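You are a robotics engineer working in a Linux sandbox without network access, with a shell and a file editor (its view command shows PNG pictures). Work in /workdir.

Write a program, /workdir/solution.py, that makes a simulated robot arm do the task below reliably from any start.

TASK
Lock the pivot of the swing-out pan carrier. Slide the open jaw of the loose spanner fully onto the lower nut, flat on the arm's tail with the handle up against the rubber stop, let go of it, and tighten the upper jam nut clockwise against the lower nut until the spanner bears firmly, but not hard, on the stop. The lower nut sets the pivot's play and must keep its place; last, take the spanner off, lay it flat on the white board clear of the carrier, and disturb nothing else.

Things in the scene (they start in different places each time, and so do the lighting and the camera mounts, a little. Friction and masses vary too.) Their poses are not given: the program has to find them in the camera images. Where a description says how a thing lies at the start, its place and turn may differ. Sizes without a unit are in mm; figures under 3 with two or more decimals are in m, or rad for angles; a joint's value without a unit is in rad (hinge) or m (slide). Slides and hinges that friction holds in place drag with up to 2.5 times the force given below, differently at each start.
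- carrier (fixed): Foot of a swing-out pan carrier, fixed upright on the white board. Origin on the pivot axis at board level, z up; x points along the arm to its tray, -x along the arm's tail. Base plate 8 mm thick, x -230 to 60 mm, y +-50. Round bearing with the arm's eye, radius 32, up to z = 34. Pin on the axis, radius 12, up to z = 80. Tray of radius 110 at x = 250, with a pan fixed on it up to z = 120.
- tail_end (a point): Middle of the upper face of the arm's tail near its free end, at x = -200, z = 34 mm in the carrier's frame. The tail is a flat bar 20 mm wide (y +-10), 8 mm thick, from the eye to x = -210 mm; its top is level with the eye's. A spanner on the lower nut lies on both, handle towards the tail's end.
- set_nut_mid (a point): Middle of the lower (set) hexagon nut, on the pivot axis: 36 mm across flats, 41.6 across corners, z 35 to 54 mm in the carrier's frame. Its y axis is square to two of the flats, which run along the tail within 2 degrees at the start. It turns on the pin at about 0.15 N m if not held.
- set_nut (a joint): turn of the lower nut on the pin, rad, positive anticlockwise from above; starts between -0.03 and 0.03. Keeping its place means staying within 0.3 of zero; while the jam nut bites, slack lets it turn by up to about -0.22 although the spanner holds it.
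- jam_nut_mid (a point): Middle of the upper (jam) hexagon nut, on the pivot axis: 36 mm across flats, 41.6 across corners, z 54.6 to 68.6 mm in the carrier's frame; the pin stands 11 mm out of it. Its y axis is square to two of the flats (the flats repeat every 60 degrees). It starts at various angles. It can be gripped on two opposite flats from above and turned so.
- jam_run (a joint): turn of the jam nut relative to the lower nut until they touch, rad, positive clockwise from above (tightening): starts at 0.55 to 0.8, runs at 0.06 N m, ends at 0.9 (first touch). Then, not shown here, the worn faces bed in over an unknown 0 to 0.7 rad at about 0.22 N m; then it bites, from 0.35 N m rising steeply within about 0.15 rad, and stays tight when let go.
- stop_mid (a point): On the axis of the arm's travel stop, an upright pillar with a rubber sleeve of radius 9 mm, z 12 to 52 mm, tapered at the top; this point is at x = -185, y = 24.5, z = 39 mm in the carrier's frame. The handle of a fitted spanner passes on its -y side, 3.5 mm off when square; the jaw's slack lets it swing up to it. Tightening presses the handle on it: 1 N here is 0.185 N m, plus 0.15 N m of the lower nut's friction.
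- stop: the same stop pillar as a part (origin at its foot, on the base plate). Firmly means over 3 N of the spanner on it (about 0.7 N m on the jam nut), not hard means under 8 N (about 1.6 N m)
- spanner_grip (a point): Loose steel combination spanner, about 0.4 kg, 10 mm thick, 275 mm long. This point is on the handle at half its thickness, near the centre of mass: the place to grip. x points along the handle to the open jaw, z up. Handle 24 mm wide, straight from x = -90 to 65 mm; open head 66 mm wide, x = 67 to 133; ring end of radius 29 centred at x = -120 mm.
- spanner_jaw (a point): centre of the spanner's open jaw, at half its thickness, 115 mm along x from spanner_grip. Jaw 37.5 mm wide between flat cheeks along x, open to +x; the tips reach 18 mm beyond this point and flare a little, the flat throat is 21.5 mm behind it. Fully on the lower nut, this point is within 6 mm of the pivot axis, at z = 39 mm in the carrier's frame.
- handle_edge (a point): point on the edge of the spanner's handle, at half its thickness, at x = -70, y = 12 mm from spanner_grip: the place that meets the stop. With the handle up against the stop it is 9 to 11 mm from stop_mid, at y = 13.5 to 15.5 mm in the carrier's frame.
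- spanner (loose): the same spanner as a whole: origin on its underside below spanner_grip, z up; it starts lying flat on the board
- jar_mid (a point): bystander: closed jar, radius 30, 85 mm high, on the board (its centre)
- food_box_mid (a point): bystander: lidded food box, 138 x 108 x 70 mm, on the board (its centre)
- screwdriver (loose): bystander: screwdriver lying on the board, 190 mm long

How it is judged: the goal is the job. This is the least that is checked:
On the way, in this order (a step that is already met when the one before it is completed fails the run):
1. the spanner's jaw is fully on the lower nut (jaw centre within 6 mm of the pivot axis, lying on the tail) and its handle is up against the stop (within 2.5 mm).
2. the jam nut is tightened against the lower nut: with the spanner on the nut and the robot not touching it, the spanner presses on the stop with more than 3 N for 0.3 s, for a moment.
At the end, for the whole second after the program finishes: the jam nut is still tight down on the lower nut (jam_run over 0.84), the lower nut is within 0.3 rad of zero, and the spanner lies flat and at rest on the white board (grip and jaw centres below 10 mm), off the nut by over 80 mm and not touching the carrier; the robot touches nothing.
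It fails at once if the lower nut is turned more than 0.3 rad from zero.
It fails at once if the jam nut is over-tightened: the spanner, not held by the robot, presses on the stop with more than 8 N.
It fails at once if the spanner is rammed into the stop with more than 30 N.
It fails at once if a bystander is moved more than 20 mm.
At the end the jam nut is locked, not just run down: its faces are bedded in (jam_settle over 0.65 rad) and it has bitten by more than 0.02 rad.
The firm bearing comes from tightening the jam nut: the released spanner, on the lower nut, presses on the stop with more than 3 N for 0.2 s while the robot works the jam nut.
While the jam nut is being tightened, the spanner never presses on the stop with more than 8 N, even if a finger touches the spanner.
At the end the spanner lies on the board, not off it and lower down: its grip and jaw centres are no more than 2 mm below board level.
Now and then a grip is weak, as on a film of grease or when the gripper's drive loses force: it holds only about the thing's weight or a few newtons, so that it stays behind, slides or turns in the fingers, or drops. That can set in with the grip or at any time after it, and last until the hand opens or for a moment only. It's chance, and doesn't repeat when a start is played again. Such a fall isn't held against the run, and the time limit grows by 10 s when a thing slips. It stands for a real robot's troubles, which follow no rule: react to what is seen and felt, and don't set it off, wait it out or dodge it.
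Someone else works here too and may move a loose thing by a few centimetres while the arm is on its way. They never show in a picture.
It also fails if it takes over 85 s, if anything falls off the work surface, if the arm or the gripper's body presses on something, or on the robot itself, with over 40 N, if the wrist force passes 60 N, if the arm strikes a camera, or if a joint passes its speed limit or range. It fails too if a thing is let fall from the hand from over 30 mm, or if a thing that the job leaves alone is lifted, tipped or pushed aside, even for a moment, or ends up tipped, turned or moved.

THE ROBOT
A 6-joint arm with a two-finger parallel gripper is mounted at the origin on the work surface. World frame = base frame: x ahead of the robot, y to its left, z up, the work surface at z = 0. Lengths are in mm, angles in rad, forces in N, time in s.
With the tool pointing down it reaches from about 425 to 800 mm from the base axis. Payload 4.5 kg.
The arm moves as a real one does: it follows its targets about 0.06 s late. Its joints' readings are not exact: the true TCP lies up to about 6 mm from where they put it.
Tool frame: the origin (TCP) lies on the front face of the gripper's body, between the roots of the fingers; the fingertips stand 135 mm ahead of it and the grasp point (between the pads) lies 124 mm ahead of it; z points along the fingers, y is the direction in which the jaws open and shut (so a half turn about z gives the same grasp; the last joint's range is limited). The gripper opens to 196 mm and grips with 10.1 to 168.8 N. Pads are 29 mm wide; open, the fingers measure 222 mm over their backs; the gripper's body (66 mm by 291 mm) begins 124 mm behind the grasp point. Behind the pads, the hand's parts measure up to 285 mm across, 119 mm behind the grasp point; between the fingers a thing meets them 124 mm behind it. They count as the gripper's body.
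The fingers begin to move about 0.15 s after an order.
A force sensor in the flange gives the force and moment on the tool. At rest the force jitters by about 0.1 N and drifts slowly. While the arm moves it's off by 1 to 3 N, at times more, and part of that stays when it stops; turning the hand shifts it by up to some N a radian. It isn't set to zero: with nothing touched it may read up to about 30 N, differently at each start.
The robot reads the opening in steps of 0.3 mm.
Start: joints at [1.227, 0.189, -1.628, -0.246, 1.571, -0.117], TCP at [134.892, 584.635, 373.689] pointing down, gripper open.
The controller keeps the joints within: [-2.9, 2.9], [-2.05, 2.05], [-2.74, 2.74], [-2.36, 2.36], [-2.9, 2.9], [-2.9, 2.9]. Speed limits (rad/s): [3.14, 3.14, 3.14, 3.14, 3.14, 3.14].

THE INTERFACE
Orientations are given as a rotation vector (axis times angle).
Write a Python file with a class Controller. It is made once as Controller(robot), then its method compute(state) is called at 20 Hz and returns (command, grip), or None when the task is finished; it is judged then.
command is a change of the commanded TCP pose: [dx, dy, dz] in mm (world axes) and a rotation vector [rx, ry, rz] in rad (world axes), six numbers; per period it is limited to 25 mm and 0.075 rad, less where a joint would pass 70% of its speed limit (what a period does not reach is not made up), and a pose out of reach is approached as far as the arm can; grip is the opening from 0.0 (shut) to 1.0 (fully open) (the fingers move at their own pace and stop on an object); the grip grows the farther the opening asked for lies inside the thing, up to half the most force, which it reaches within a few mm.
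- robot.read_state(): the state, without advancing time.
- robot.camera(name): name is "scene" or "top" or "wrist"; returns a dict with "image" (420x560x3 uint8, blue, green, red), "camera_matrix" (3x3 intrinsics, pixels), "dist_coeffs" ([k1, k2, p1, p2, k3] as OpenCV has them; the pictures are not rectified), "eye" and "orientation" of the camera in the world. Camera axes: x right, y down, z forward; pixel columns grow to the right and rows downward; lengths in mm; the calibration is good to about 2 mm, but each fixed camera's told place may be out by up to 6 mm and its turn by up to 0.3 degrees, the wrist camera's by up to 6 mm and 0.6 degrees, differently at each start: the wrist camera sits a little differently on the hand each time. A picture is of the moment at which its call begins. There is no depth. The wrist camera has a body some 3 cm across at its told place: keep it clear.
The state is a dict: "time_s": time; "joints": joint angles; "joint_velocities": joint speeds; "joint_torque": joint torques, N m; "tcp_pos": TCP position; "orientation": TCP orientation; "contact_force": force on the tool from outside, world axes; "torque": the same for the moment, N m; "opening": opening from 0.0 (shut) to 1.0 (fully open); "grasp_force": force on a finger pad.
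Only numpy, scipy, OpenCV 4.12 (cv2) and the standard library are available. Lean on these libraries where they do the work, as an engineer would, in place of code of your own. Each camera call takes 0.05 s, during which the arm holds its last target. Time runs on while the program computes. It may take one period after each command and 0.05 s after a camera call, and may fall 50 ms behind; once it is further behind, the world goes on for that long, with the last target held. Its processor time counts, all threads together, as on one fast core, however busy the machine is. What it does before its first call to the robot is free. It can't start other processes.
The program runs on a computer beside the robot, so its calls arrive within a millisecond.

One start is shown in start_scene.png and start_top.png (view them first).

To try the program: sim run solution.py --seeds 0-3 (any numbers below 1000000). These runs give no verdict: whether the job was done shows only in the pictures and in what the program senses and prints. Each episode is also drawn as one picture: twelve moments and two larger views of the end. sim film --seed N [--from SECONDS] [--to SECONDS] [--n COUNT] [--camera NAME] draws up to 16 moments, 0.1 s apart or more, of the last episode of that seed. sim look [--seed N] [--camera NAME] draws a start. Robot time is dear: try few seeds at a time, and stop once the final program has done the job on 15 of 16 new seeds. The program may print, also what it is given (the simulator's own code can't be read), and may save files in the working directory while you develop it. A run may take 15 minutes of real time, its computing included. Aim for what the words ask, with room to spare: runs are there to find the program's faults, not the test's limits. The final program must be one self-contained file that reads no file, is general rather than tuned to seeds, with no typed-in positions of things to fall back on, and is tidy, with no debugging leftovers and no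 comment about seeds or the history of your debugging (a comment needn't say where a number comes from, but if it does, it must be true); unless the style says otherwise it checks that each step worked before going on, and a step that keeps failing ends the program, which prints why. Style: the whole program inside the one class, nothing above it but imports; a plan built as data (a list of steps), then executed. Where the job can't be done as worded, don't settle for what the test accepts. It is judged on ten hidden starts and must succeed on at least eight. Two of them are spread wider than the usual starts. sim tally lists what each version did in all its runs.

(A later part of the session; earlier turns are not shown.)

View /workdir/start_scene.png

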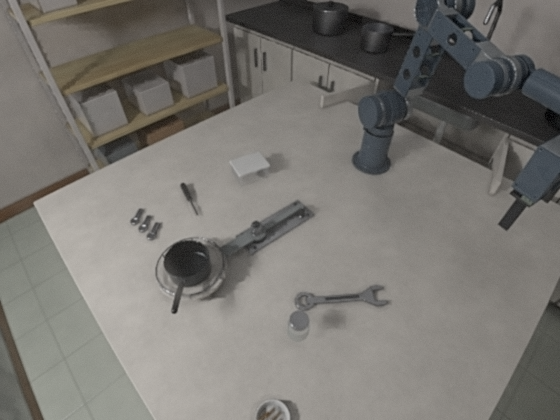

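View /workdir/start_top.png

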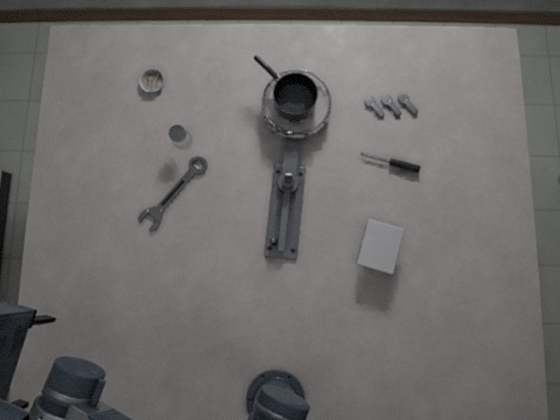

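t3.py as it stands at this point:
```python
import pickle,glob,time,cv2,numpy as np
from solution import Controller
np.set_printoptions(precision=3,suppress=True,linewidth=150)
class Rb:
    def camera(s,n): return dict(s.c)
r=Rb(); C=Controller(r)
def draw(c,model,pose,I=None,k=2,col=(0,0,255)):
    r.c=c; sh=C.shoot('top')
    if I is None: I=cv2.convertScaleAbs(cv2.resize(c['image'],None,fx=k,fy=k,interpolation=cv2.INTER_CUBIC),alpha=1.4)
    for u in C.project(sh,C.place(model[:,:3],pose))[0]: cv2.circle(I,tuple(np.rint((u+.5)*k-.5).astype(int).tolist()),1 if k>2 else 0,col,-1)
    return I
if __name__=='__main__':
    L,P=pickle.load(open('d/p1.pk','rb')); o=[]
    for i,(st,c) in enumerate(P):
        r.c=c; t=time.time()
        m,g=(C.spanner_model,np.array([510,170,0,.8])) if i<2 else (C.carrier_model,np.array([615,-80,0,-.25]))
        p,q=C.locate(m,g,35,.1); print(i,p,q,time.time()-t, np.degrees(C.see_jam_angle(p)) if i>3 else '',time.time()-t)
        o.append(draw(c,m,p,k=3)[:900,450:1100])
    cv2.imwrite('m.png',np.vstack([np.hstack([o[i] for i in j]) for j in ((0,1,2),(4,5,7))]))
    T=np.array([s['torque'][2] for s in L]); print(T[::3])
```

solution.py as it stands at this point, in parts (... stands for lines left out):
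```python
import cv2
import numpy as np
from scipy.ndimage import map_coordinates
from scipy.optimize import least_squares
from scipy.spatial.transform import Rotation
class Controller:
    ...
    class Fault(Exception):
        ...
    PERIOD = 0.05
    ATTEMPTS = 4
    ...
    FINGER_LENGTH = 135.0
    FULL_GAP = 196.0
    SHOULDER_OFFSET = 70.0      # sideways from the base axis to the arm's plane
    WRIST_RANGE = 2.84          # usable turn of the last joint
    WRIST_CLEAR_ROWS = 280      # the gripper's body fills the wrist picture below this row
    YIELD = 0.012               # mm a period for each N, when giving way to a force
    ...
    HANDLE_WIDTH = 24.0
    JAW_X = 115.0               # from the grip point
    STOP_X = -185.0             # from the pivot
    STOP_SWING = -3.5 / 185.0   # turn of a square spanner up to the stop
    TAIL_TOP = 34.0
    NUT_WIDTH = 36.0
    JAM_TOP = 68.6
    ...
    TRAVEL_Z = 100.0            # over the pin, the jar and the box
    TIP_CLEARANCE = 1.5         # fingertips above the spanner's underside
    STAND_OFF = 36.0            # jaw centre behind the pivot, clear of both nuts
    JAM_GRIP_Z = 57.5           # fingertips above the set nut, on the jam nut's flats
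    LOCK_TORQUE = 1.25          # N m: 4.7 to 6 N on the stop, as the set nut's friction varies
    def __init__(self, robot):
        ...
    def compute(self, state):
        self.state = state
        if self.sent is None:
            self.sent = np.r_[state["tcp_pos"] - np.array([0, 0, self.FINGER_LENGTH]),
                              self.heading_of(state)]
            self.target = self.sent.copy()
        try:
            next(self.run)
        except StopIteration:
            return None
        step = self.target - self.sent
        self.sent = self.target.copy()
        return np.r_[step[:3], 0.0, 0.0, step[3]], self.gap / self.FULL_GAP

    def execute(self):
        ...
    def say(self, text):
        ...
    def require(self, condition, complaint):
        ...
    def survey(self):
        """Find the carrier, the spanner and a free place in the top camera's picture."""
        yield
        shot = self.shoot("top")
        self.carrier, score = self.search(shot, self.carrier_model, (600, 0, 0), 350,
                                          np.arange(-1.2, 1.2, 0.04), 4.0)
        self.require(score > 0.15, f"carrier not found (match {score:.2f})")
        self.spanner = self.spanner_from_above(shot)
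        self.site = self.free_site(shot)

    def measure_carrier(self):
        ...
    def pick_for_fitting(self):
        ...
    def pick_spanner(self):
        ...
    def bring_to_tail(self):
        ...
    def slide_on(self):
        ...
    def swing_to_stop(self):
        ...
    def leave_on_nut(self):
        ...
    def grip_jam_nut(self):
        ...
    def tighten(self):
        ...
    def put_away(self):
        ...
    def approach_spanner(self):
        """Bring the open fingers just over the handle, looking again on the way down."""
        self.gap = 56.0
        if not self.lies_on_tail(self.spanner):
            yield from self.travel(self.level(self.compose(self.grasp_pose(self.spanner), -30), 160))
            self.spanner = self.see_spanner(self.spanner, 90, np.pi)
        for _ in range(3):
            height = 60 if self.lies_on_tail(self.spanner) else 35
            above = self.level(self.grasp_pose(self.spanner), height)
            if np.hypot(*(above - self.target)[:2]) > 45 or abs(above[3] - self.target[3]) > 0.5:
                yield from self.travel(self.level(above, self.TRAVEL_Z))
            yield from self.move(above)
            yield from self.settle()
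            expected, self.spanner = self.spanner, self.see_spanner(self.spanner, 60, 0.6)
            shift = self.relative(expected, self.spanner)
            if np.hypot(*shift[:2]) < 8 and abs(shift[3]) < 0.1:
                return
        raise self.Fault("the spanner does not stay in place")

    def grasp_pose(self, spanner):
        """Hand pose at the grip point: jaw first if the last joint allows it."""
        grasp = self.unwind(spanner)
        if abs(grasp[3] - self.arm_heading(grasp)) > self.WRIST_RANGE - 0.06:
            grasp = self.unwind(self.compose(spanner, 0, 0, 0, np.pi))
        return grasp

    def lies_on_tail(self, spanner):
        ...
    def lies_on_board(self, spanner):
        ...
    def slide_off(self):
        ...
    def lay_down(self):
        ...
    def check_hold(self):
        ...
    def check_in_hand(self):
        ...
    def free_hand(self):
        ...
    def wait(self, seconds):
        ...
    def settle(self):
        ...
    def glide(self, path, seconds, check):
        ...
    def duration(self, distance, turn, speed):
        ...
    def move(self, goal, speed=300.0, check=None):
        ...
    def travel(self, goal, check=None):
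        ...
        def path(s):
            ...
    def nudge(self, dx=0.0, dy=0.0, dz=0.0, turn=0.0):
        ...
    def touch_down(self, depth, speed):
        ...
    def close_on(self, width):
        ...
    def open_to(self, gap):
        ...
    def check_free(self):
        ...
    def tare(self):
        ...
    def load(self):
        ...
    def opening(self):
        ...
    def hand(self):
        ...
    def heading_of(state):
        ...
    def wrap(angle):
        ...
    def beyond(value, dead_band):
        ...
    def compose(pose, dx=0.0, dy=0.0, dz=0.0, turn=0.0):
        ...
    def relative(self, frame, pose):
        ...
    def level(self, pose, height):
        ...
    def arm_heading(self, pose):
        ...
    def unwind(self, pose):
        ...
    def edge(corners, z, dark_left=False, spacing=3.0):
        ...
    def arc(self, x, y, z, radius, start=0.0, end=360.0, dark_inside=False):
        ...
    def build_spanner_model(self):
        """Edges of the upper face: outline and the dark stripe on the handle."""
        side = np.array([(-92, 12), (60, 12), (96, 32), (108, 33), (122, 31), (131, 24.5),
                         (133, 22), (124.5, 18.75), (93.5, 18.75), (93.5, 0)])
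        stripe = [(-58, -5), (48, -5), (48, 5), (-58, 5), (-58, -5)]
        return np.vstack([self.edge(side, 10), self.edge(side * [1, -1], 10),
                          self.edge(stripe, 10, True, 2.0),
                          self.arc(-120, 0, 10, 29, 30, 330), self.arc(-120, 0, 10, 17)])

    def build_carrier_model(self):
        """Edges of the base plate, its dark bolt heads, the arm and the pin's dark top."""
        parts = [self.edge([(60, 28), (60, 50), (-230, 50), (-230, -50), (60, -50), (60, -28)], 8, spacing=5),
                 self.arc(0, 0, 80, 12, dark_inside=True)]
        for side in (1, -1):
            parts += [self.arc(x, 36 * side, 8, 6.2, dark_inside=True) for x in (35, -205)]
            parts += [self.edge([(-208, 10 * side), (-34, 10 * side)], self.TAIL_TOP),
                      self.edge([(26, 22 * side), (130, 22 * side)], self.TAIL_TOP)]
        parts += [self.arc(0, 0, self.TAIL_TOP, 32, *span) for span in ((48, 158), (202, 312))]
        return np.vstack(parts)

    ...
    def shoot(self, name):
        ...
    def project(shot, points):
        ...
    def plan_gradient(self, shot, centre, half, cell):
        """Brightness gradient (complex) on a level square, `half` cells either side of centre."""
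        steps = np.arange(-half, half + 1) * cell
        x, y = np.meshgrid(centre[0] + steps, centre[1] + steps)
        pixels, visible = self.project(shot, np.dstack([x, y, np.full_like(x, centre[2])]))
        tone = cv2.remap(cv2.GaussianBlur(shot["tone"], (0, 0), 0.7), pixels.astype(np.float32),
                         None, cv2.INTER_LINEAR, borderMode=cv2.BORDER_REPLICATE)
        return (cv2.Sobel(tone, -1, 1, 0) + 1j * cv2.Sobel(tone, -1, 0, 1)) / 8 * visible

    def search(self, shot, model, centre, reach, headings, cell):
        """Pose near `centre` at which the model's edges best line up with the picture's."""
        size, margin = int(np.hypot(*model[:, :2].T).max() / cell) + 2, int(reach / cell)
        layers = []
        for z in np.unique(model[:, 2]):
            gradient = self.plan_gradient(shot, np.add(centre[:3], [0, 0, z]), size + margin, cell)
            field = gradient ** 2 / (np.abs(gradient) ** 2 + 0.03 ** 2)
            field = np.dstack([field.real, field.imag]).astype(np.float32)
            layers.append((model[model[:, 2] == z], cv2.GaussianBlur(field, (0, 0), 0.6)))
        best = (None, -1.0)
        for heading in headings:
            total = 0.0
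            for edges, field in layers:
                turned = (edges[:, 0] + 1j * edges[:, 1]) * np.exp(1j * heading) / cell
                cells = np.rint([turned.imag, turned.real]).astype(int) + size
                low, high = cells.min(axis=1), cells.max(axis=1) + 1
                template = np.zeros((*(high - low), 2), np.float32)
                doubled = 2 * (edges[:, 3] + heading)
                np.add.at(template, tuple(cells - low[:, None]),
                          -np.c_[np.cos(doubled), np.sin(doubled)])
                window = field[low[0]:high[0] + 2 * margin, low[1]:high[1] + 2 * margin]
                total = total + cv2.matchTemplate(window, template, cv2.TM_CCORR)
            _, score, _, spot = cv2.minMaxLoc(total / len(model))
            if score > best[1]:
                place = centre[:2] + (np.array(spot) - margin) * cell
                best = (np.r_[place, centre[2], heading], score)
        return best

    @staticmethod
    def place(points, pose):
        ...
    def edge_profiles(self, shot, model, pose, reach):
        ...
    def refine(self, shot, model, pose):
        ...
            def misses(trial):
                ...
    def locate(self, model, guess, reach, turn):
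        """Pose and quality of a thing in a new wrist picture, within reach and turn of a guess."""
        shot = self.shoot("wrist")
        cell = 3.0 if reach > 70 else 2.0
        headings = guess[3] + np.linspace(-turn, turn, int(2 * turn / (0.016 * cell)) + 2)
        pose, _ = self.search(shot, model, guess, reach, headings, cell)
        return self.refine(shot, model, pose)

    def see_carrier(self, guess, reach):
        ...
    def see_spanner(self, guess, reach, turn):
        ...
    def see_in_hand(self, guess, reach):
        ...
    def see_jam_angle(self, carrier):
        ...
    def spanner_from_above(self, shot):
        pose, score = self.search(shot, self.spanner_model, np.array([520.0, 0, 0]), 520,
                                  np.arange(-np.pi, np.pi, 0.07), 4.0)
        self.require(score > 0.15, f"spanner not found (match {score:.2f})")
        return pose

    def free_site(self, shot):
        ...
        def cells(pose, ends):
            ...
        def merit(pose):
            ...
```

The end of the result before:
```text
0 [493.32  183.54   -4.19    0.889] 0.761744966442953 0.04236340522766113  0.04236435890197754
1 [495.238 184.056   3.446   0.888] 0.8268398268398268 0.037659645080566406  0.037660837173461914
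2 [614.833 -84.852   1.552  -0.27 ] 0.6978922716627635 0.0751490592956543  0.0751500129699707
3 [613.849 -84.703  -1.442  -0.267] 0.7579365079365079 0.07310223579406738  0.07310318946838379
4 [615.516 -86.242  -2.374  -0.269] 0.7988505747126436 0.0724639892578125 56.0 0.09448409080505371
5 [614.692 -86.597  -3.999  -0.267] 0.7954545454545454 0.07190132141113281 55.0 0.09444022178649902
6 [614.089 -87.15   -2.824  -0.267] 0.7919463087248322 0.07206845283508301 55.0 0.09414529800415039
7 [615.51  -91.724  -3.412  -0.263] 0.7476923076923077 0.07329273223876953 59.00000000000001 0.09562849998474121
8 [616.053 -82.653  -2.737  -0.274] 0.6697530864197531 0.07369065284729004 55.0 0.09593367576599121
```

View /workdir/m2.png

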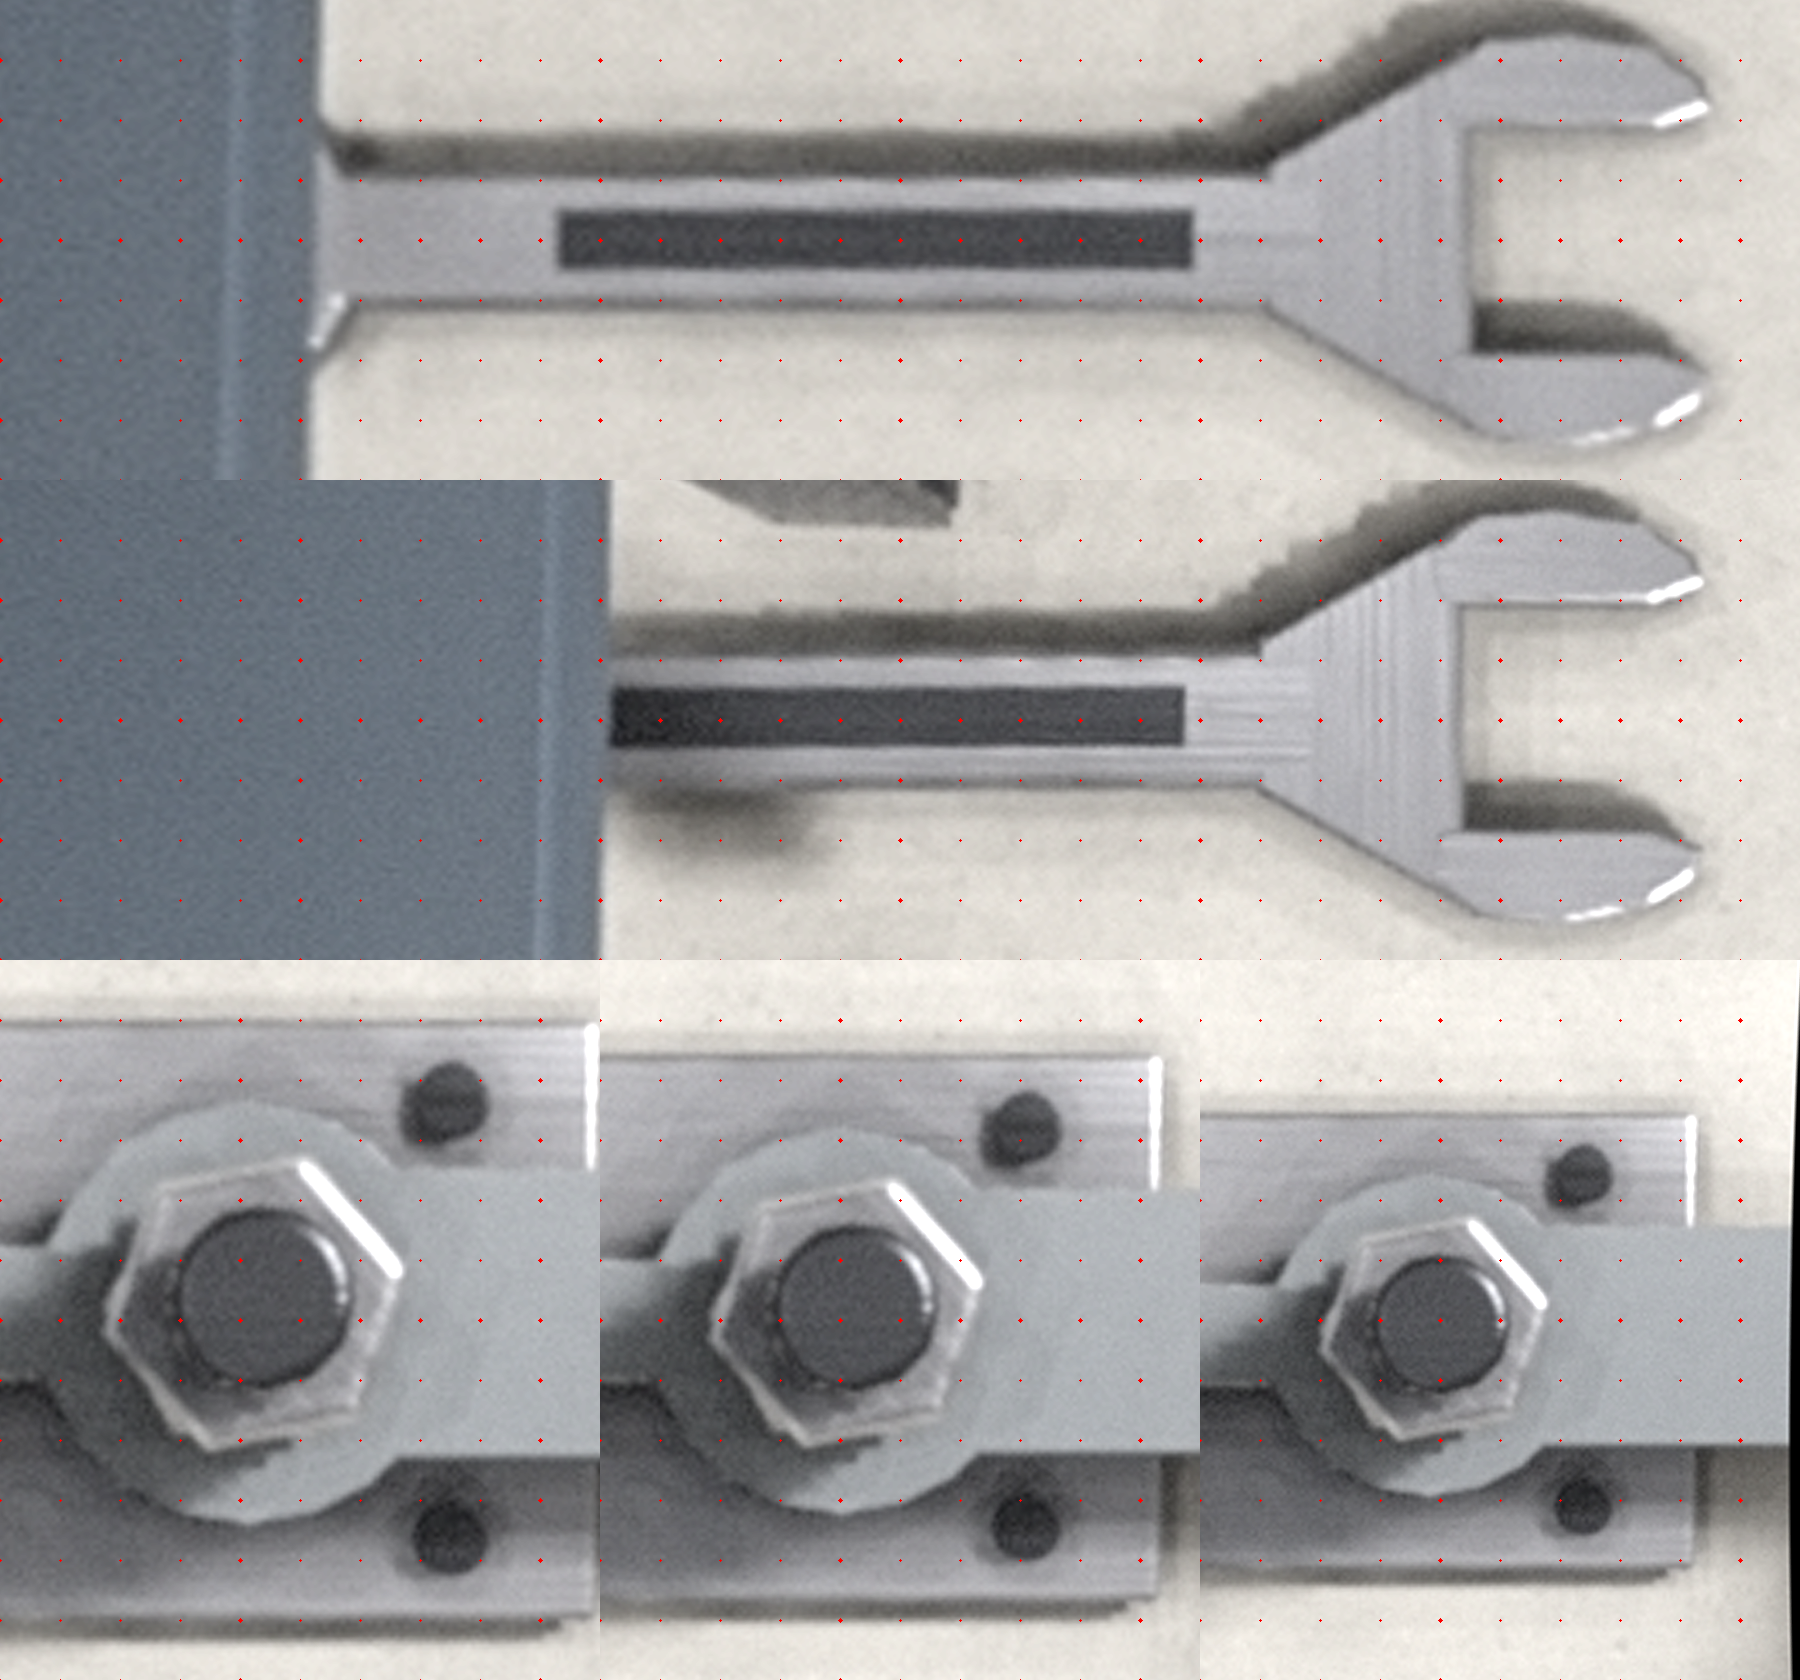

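```bash
cd /workdir; python3 - <<'E'
s=open('solution.py').read()
s=s.replace('''[(-92, 12), (60, 12), (96, 32), (108, 33), (122, 31), (131, 24.5),
                         (133, 22), (124.5, 18.75), (93.5, 18.75), (93.5, 0)]''','''[(-92, 11.4), (58, 11.4), (96.5, 32.7), (109, 33.6), (123, 31.3),
                         (131, 25), (133, 22), (124.5, 18.9), (93.5, 18.9), (93.5, 0)]''')
s=s.replace("[(-58, -5), (48, -5), (48, 5), (-58, 5), (-58, -5)]","[(-57.5, -5), (47.5, -5), (47.5, 5), (-57.5, 5), (-57.5, -5)]")
s=s.replace('''        parts = [self.edge([(60, 28), (60, 50), (-230, 50), (-230, -50), (60, -50), (60, -28)], 8, spacing=5),
                 self.arc(0, 0, 80, 12, dark_inside=True)]
        for side in (1, -1):
''','''        parts = [self.arc(0, 0, 80, 11.3, dark_inside=True)]
        for side in (1, -1):
            plate = np.array([(59.5, 28), (59.5, 49.5), (-229.5, 49.5), (-229.5, 0)]) * [1, side]
            parts += [self.edge(plate, 8, spacing=5.0)]
''')
open('solution.py','w').write(s)
E
python3 t3.py | head -9; for s in 8 9 10 11 12 13 14 15; do sim look --seed $s --camera top; done >/dev/null; cat > t5.py <<'E'
from t3 import *
st,D=pickle.load(open(sorted(glob.glob('d/start*'))[0],'rb'))
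o=[]
for i in list(range(1,9))+list(range(11,19)):
    c=dict(D['top']); c['image']=cv2.imread(f'pics/look_{i}.png'); r.c=c; t=time.process_time()
    sh=C.shoot('top')
    C.carrier,s1=C.search(sh,C.carrier_model,(600,0,0),350,np.arange(-1.2,1.2,.04),4.)
    t1=time.process_time()
    C.spanner,s2=C.search(sh,C.spanner_model,np.array([520.,0,0]),520,np.arange(-np.pi,np.pi,.07),4.)
    t2=time.process_time()
    site=C.free_site(sh); print(i,C.carrier,round(s1,2),C.spanner,round(s2,2),site,t1-t,t2-t1,time.process_time()-t2)
    I=draw(c,C.carrier_model,C.carrier);draw(c,C.spanner_model,C.spanner,I);draw(c,C.spanner_model,site,I,col=(255,0,0))
    o.append(cv2.resize(I[160:700,220:920],None,fx=.7,fy=.7,interpolation=cv2.INTER_AREA))
cv2.imwrite('m.png',np.vstack([np.hstack(o[i*4:i*4+4]) for i in range(4)]))
E
python3 t5.py
```

View /workdir/m.png

```text
0 [494.253 184.079  -1.271   0.893] 0.8809523809523809 0.06130480766296387  0.06130647659301758
1 [495.474 184.107   2.611   0.889] 0.8427947598253275 0.052597761154174805  0.052599191665649414
2 [614.985 -84.852   2.019  -0.27 ] 0.735224586288416 0.10135698318481445  0.10135793685913086
3 [614.234 -85.128  -4.935  -0.269] 0.7509881422924901 0.0982050895690918  0.09820699691772461
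4 [615.561 -86.418  -2.747  -0.269] 0.7507246376811594 0.10290384292602539 55.0 0.13860511779785156
5 [614.574 -86.549  -2.239  -0.268] 0.7564469914040115 0.10260343551635742 55.0 0.13964152336120605
6 [613.906 -87.252  -1.742  -0.266] 0.7864406779661017 0.1034395694732666 55.0 0.13963627815246582
7 [615.593 -91.493  -1.995  -0.264] 0.7258566978193146 0.09224653244018555 58.00000000000001 0.11461544036865234
8 [615.837 -82.973  -1.419  -0.273] 0.7044025157232704 0.07329940795898438 56.0 0.09748721122741699
1 [624.   -92.     0.    -0.28] 0.48 [504.    188.      0.      0.918] 0.54 [613.038  92.652   0.     -0.25 ] 0.861844743 0.9621529709999999 0.08739982400000024
2 [620.    40.     0.     0.28] 0.48 [ 416.    -292.       0.       1.758] 0.6 [ 460.53  -194.709    0.       0.4  ] 0.6987949360000001 0.6711714149999999 0.059007323000000333
3 [632.   -48.     0.    -0.28] 0.47 [600.    348.      0.      1.898] 0.6 [392.161 240.436   0.     -0.65 ] 0.6561001769999999 0.7810149050000001 0.07770078300000005
4 [648.    40.     0.     0.04] 0.37 [564.    240.      0.     -2.722] 0.64 [ 439.455 -135.939    0.       0.1  ] 0.6871047700000004 0.7901301739999997 0.055434870000000025
5 [676.    80.     0.    -0.28] 0.4 [ 480.    -372.       0.      -0.062] 0.68 [457.702 -45.923   0.     -0.1  ] 0.5961914220000004 0.6883916069999998 0.05371411500000001
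6 [632.   104.     0.    -0.12] 0.6 [540.    136.      0.     -0.132] 0.54 [457.702 -45.923   0.     -0.1  ] 0.6047207359999991 0.655741527 0.05597452000000125
7 [700.    56.     0.    -0.08] 0.44 [384.    312.      0.      0.848] 0.57 [ 529.236 -107.281    0.      -0.2  ] 0.6349000270000005 0.7668021319999987 0.07668002299999976
8 [712.   48.    0.   -0.2] 0.44 [ 396.    -248.       0.      -2.372] 0.69 [ 529.236 -107.281    0.      -0.2  ] 0.7283579210000006 0.8336270169999995 0.05652705800000035
11 [664.   148.     0.     0.16] 0.39 [512.    276.      0.      0.428] 0.58 [537.302 -53.91    0.      0.3  ] 0.5887849450000004 0.6724572930000008 0.05371438599999934
12 [660.  -36.    0.    0.2] 0.4 [568.    208.      0.     -1.392] 0.58 [445.7   113.806   0.      0.25 ] 0.6190291240000008 0.6858973109999997 0.056793236000000746
13 [724.   -44.     0.    -0.24] 0.43 [ 472.    -228.       0.      -2.302] 0.57 [ 515.882 -159.581    0.      -0.3  ] 0.6751682149999993 0.7887827650000006 0.05530032100000071
14 [580.    72.     0.    -0.28] 0.41 [ 468.    -404.       0.       2.318] 0.58 [450.831 -91.388   0.     -0.2  ] 0.5779725720000002 0.6601423289999993 0.0561113120000023
15 [644.  116.    0.   -0.2] 0.51 [ 496.    -332.       0.       1.758] 0.52 [457.702 -45.923   0.     -0.1  ] 0.6147161259999976 0.6631510290000016 0.0556386869999983
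16 [688.    20.     0.    -0.12] 0.39 [ 556.    -224.       0.       0.638] 0.51 [ 469.686 -171.449    0.      -0.35 ] 0.626880117999999 0.6742127599999996 0.05457886199999962
17 [724.   96.    0.    0.2] 0.45 [ 420.    -400.       0.       2.038] 0.65 [ 568.439 -115.228    0.       0.2  ] 0.6058950969999977 0.7017269210000023 0.05633766499999737
18 [680.   -88.     0.    -0.28] 0.45 [ 444.    -216.       0.      -1.182] 0.55 [ 460.53  -194.709    0.      -0.4  ] 0.5941757599999988 0.7088377309999991 0.07383838300000178
```

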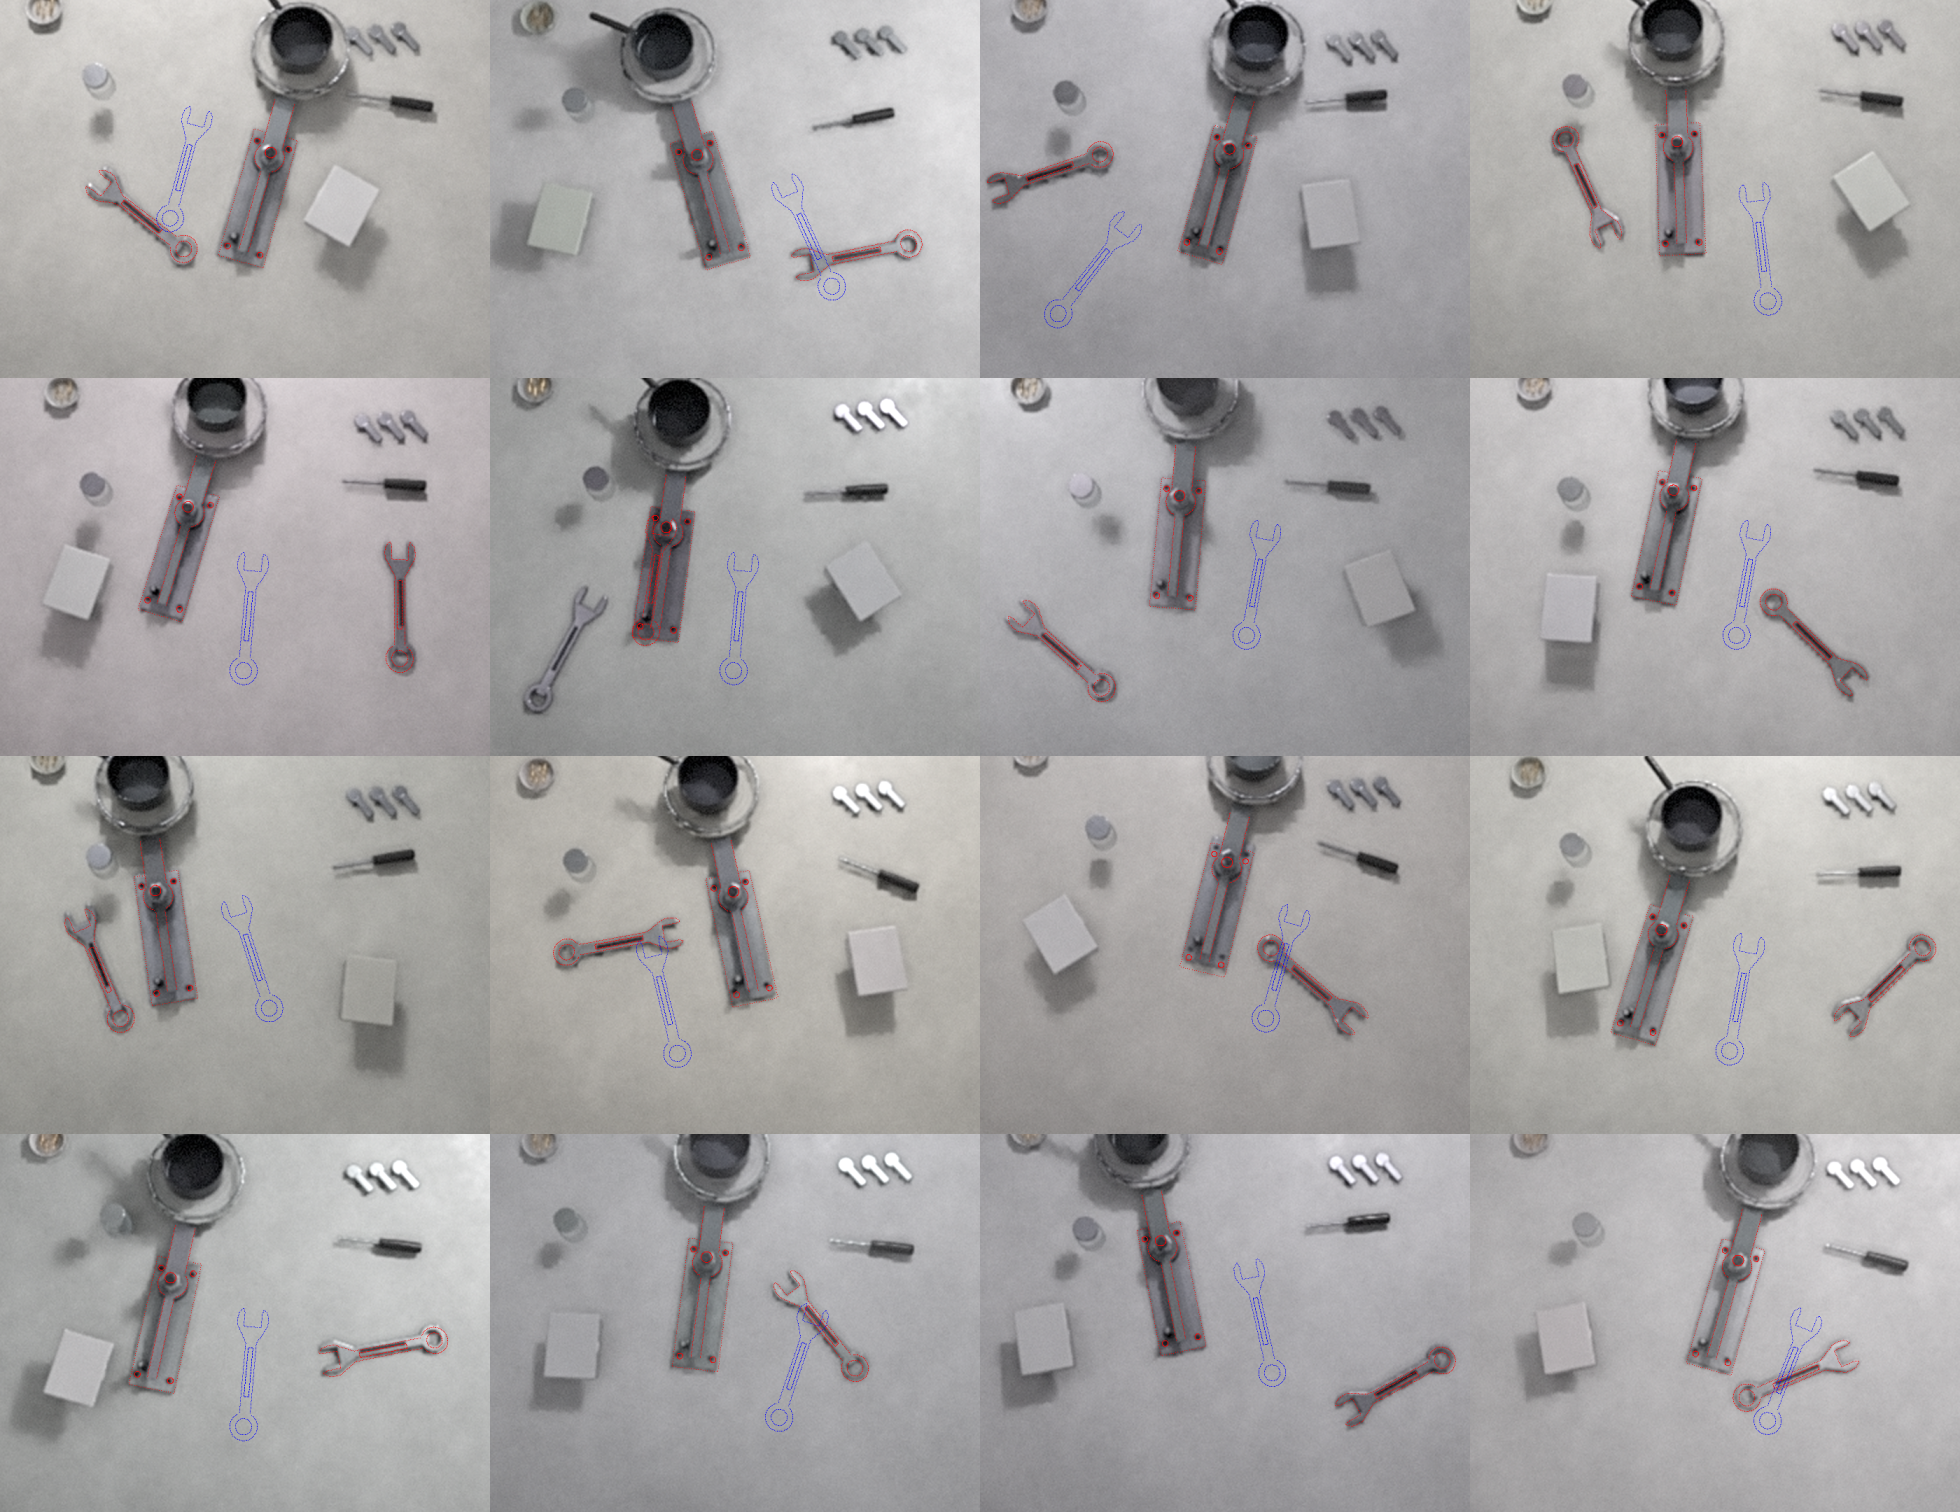

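```bash
cd /workdir; python3 - <<'E'
s=open('solution.py').read()
def rep(a,b):
    global s
    assert s.count(a)==1,a
    s=s.replace(a,b)
rep('''        self.carrier, score = self.search(shot, self.carrier_model, (600, 0, 0), 350,
                                          np.arange(-1.2, 1.2, 0.04), 4.0)
''','''        score, self.carrier = self.search(shot, self.carrier_model, np.array([600.0, 0, 0]), 320,
                                          np.arange(-1.0, 1.0, 0.04), 4.0)[0]
''')
rep('''        """Pose near `centre` at which the model's edges best line up with the picture's."""''','''        """(score, pose) near `centre` for each heading at which the edges line up, best first."""''')
rep("        best = (None, -1.0)\n","        matches = []\n")
rep('''            if score > best[1]:
                place = centre[:2] + (np.array(spot) - margin) * cell
                best = (np.r_[place, centre[2], heading], score)
        return best
''','''            place = centre[:2] + (np.array(spot) - margin) * cell
            matches.append((score, np.r_[place, centre[2], heading]))
        peaks = [match for i, match in enumerate(matches)
                 if match[0] == max(score for score, _ in matches[max(i - 2, 0):i + 3])]
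        return sorted(peaks, key=lambda match: -match[0])
''')
rep('''        pose, _ = self.search(shot, model, guess, reach, headings, cell)
        return self.refine(shot, model, pose)
''','''        matches = self.search(shot, model, guess, reach, headings, cell)[:3]
        return max((self.refine(shot, model, pose) for _, pose in matches), key=lambda fit: fit[1])
''')
rep('''        pose, score = self.search(shot, self.spanner_model, np.array([520.0, 0, 0]), 520,
                                  np.arange(-np.pi, np.pi, 0.07), 4.0)
''','''        """The spanner in the top camera's picture, with the carrier's long edges blanked out."""
        plate = self.place(np.array([(-235, -55, 8), (-235, 55, 8), (65, 55, 8), (65, -55, 8)]),
                           self.carrier)
        usable = np.ones_like(shot["tone"])
        cv2.fillConvexPoly(usable, np.rint(self.project(shot, plate)[0]).astype(np.int32), 0)
        score, pose = self.search(dict(shot, usable=usable), self.spanner_model,
                                  np.array([520.0, 0, 0]), 560, np.arange(-np.pi, np.pi, 0.07), 4.0)[0]
''')
rep('''        tone = cv2.remap(cv2.GaussianBlur(shot["tone"], (0, 0), 0.7), pixels.astype(np.float32),
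                         None, cv2.INTER_LINEAR, borderMode=cv2.BORDER_REPLICATE)
''','''        pixels = pixels.astype(np.float32)
        tone = cv2.remap(cv2.GaussianBlur(shot["tone"], (0, 0), 0.7), pixels, None,
                         cv2.INTER_LINEAR, borderMode=cv2.BORDER_REPLICATE)
        if "usable" in shot:
            visible &= cv2.remap(shot["usable"], pixels, None, cv2.INTER_NEAREST) > 0
''')
rep('''            yield from self.travel(self.level(self.compose(self.grasp_pose(self.spanner), -30), 160))
            self.spanner = self.see_spanner(self.spanner, 90, np.pi)
''','''            try:
                yield from self.view_whole_spanner()
            except self.Fault as fault:
                self.say(f"{fault}; asking the top camera")
                yield from self.travel(self.home)
                self.spanner = self.spanner_from_above(self.shoot("top"))
                yield from self.view_whole_spanner()
''')
rep('''    def grasp_pose(self''','''    def view_whole_spanner(self):
        yield from self.travel(self.level(self.compose(self.grasp_pose(self.spanner), -30), 160))
        self.spanner = self.see_spanner(np.r_[self.spanner[:2], self.carrier[2], self.spanner[3]], 100, np.pi)

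    def grasp_pose(self''')
rep('''            self.target = self.sent.copy()
        try''','''            self.target = self.sent.copy()
            self.home = self.sent.copy()
        try''')
open('solution.py','w').write(s)
E
cat > wrap.txt <<'E'

import pickle, time
Base = Controller
class Controller(Base):
    def __init__(s, robot):
        super().__init__(robot); s.L=[]; s.P=[]; s.M=[]; s.last=None
    def compute(s, st):
        try: out=super().compute(st)
        except Exception:
            import traceback; print(traceback.format_exc()); out=None
        s.L.append(dict(st,target=s.target.copy(),gap=s.gap,load=s.load(),hand=s.hand()))
        if out is None or st['time_s']>84 and not getattr(s,'dumped',0) or len(s.L)%100==0:
            s.fn=getattr(s,'fn',None) or f'd/run_{int(time.time()*1000)}.pk'
            if out is None or st['time_s']>84: s.dumped=1
            pickle.dump((s.L,s.P,s.M),open(s.fn,'wb'))
            if len(s.L)==100: print(s.fn)
        return out
    def say(s,t): s.M.append((s.state['time_s'],t)); super().say(t)
    def shoot(s,n):
        sh=super().shoot(n); s.last={k:sh[k] for k in ('image','eye','orientation','camera_matrix','dist_coeffs')}
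        if n=='top': s.P.append(('top',s.state['time_s'],s.last,None,None,None))
        return sh
    def locate(s,m,g,*a,**k):
        p,q=super().locate(m,g,*a,**k); n='sp' if m is s.spanner_model else 'ca'
        s.P.append((n,s.state['time_s'],s.last,p,q,(g,a,s.hand())))
        if VERB: print('      ',n,np.round(p,2),round(q,2),'rel',np.round(s.relative(s.hand(),p),3))
        return p,q
    def see_jam_angle(s,c):
        a=super().see_jam_angle(c); s.P.append(('hex',s.state['time_s'],s.last,np.r_[c[:3],a],0,c))
        if VERB: print('       hex',round(np.degrees(a-c[3])%60,1))
        return a
np.set_printoptions(suppress=True)
E
cat > go.sh <<'E'
#!/bin/bash
(cat solution.py wrap.txt; echo "VERB=${2:-0}"; cat ${3:-/dev/null}) > dev.py; sim run dev.py --seeds $1
E
chmod +x go.sh; ./go.sh 0 1
```

```text
seed 0: ran (45.49 s, 1.34 s of it while the program computed)
  peaks (forces smoothed over 0.04 s; joint_speed as a share of its limit): {'wrist_N': 17.93, 'joint_speed': 0.49}
  printed:
      0.1 s  survey the board: done
           ca [615.41 -86.01  -2.53  -0.27] 0.79 rel [  90.068    3.354 -103.139    0.011]
           ca [615.77 -86.3   -2.66  -0.27] 0.75 rel [105.694   0.304 -62.522   0.   ]
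           hex 10.4
      4.7 s  measure the carrier: done
    d/run_1799219667262.pk
           sp [494.16 184.28  -2.12   0.89] 0.87 rel [  21.004    5.398 -162.232   -0.025]
           sp [495.43 184.23   2.9    0.89] 0.85 rel [  0.806  -0.686 -32.844  -0.006]
           sp [497.08 183.04   2.04   0.89] 0.87 rel [ 0.117 -2.056  0.828  0.002]
           sp [497.01 182.82 100.55   0.9 ] 0.86 rel [-0.018 -2.207  0.75   0.01 ]
     12.7 s  pick up the spanner: done
           sp [470.18 -46.04  99.49  -0.26] 0.88 rel [ 0.044 -2.03  -0.171  0.008]
           sp [470.51 -45.92  34.55  -0.27] 0.82 rel [ 0.237 -1.911 -0.764  0.003]
     16.5 s  bring it to the tail: done
     20.2 s  slide it on the nut: done
     22.5 s  swing it to the stop: done
           sp [505.67 -53.35  34.62  -0.29] 0.82 rel [  0.197  -1.979 -26.155   0.004]
     23.2 s  jaw 0.3 mm off the axis, handle -0.2 mm off the stop
     23.2 s  let go of it: done
           ca [617.01 -91.15  -0.11  -0.27] 0.57 rel [101.298  -4.147 -95.541  -1.231]
           hex 10.5
     28.8 s  grip the jam nut: done
     33.3 s  turned 0.74 rad, held 1.20 N m
     33.6 s  tighten the jam nut: done
           sp [505.63 -53.19  32.26  -0.3 ] 0.76 rel [ -0.023  -0.054 -27.93   -0.008]
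           sp [505.56 -53.52  33.06  -0.29] 0.77 rel [ 0.078 -1.786 -3.039  0.005]
           sp [469.86 -42.63  35.8   -0.29] 0.79 rel [-0.222 -1.934 -1.368  0.006]
           sp [470.11 -42.66  99.85  -0.29] 0.86 rel [-0.023 -1.98  -0.731  0.011]
     39.9 s  take the spanner off: done
           sp [610.73  92.49  -2.36  -0.24] 0.85 rel [  -2.326   -0.761 -103.335    0.007]
     44.1 s  lay it on the board: done
seed 0 drawn, picture: /workdir/pics/film_4_0.png
1 run
```

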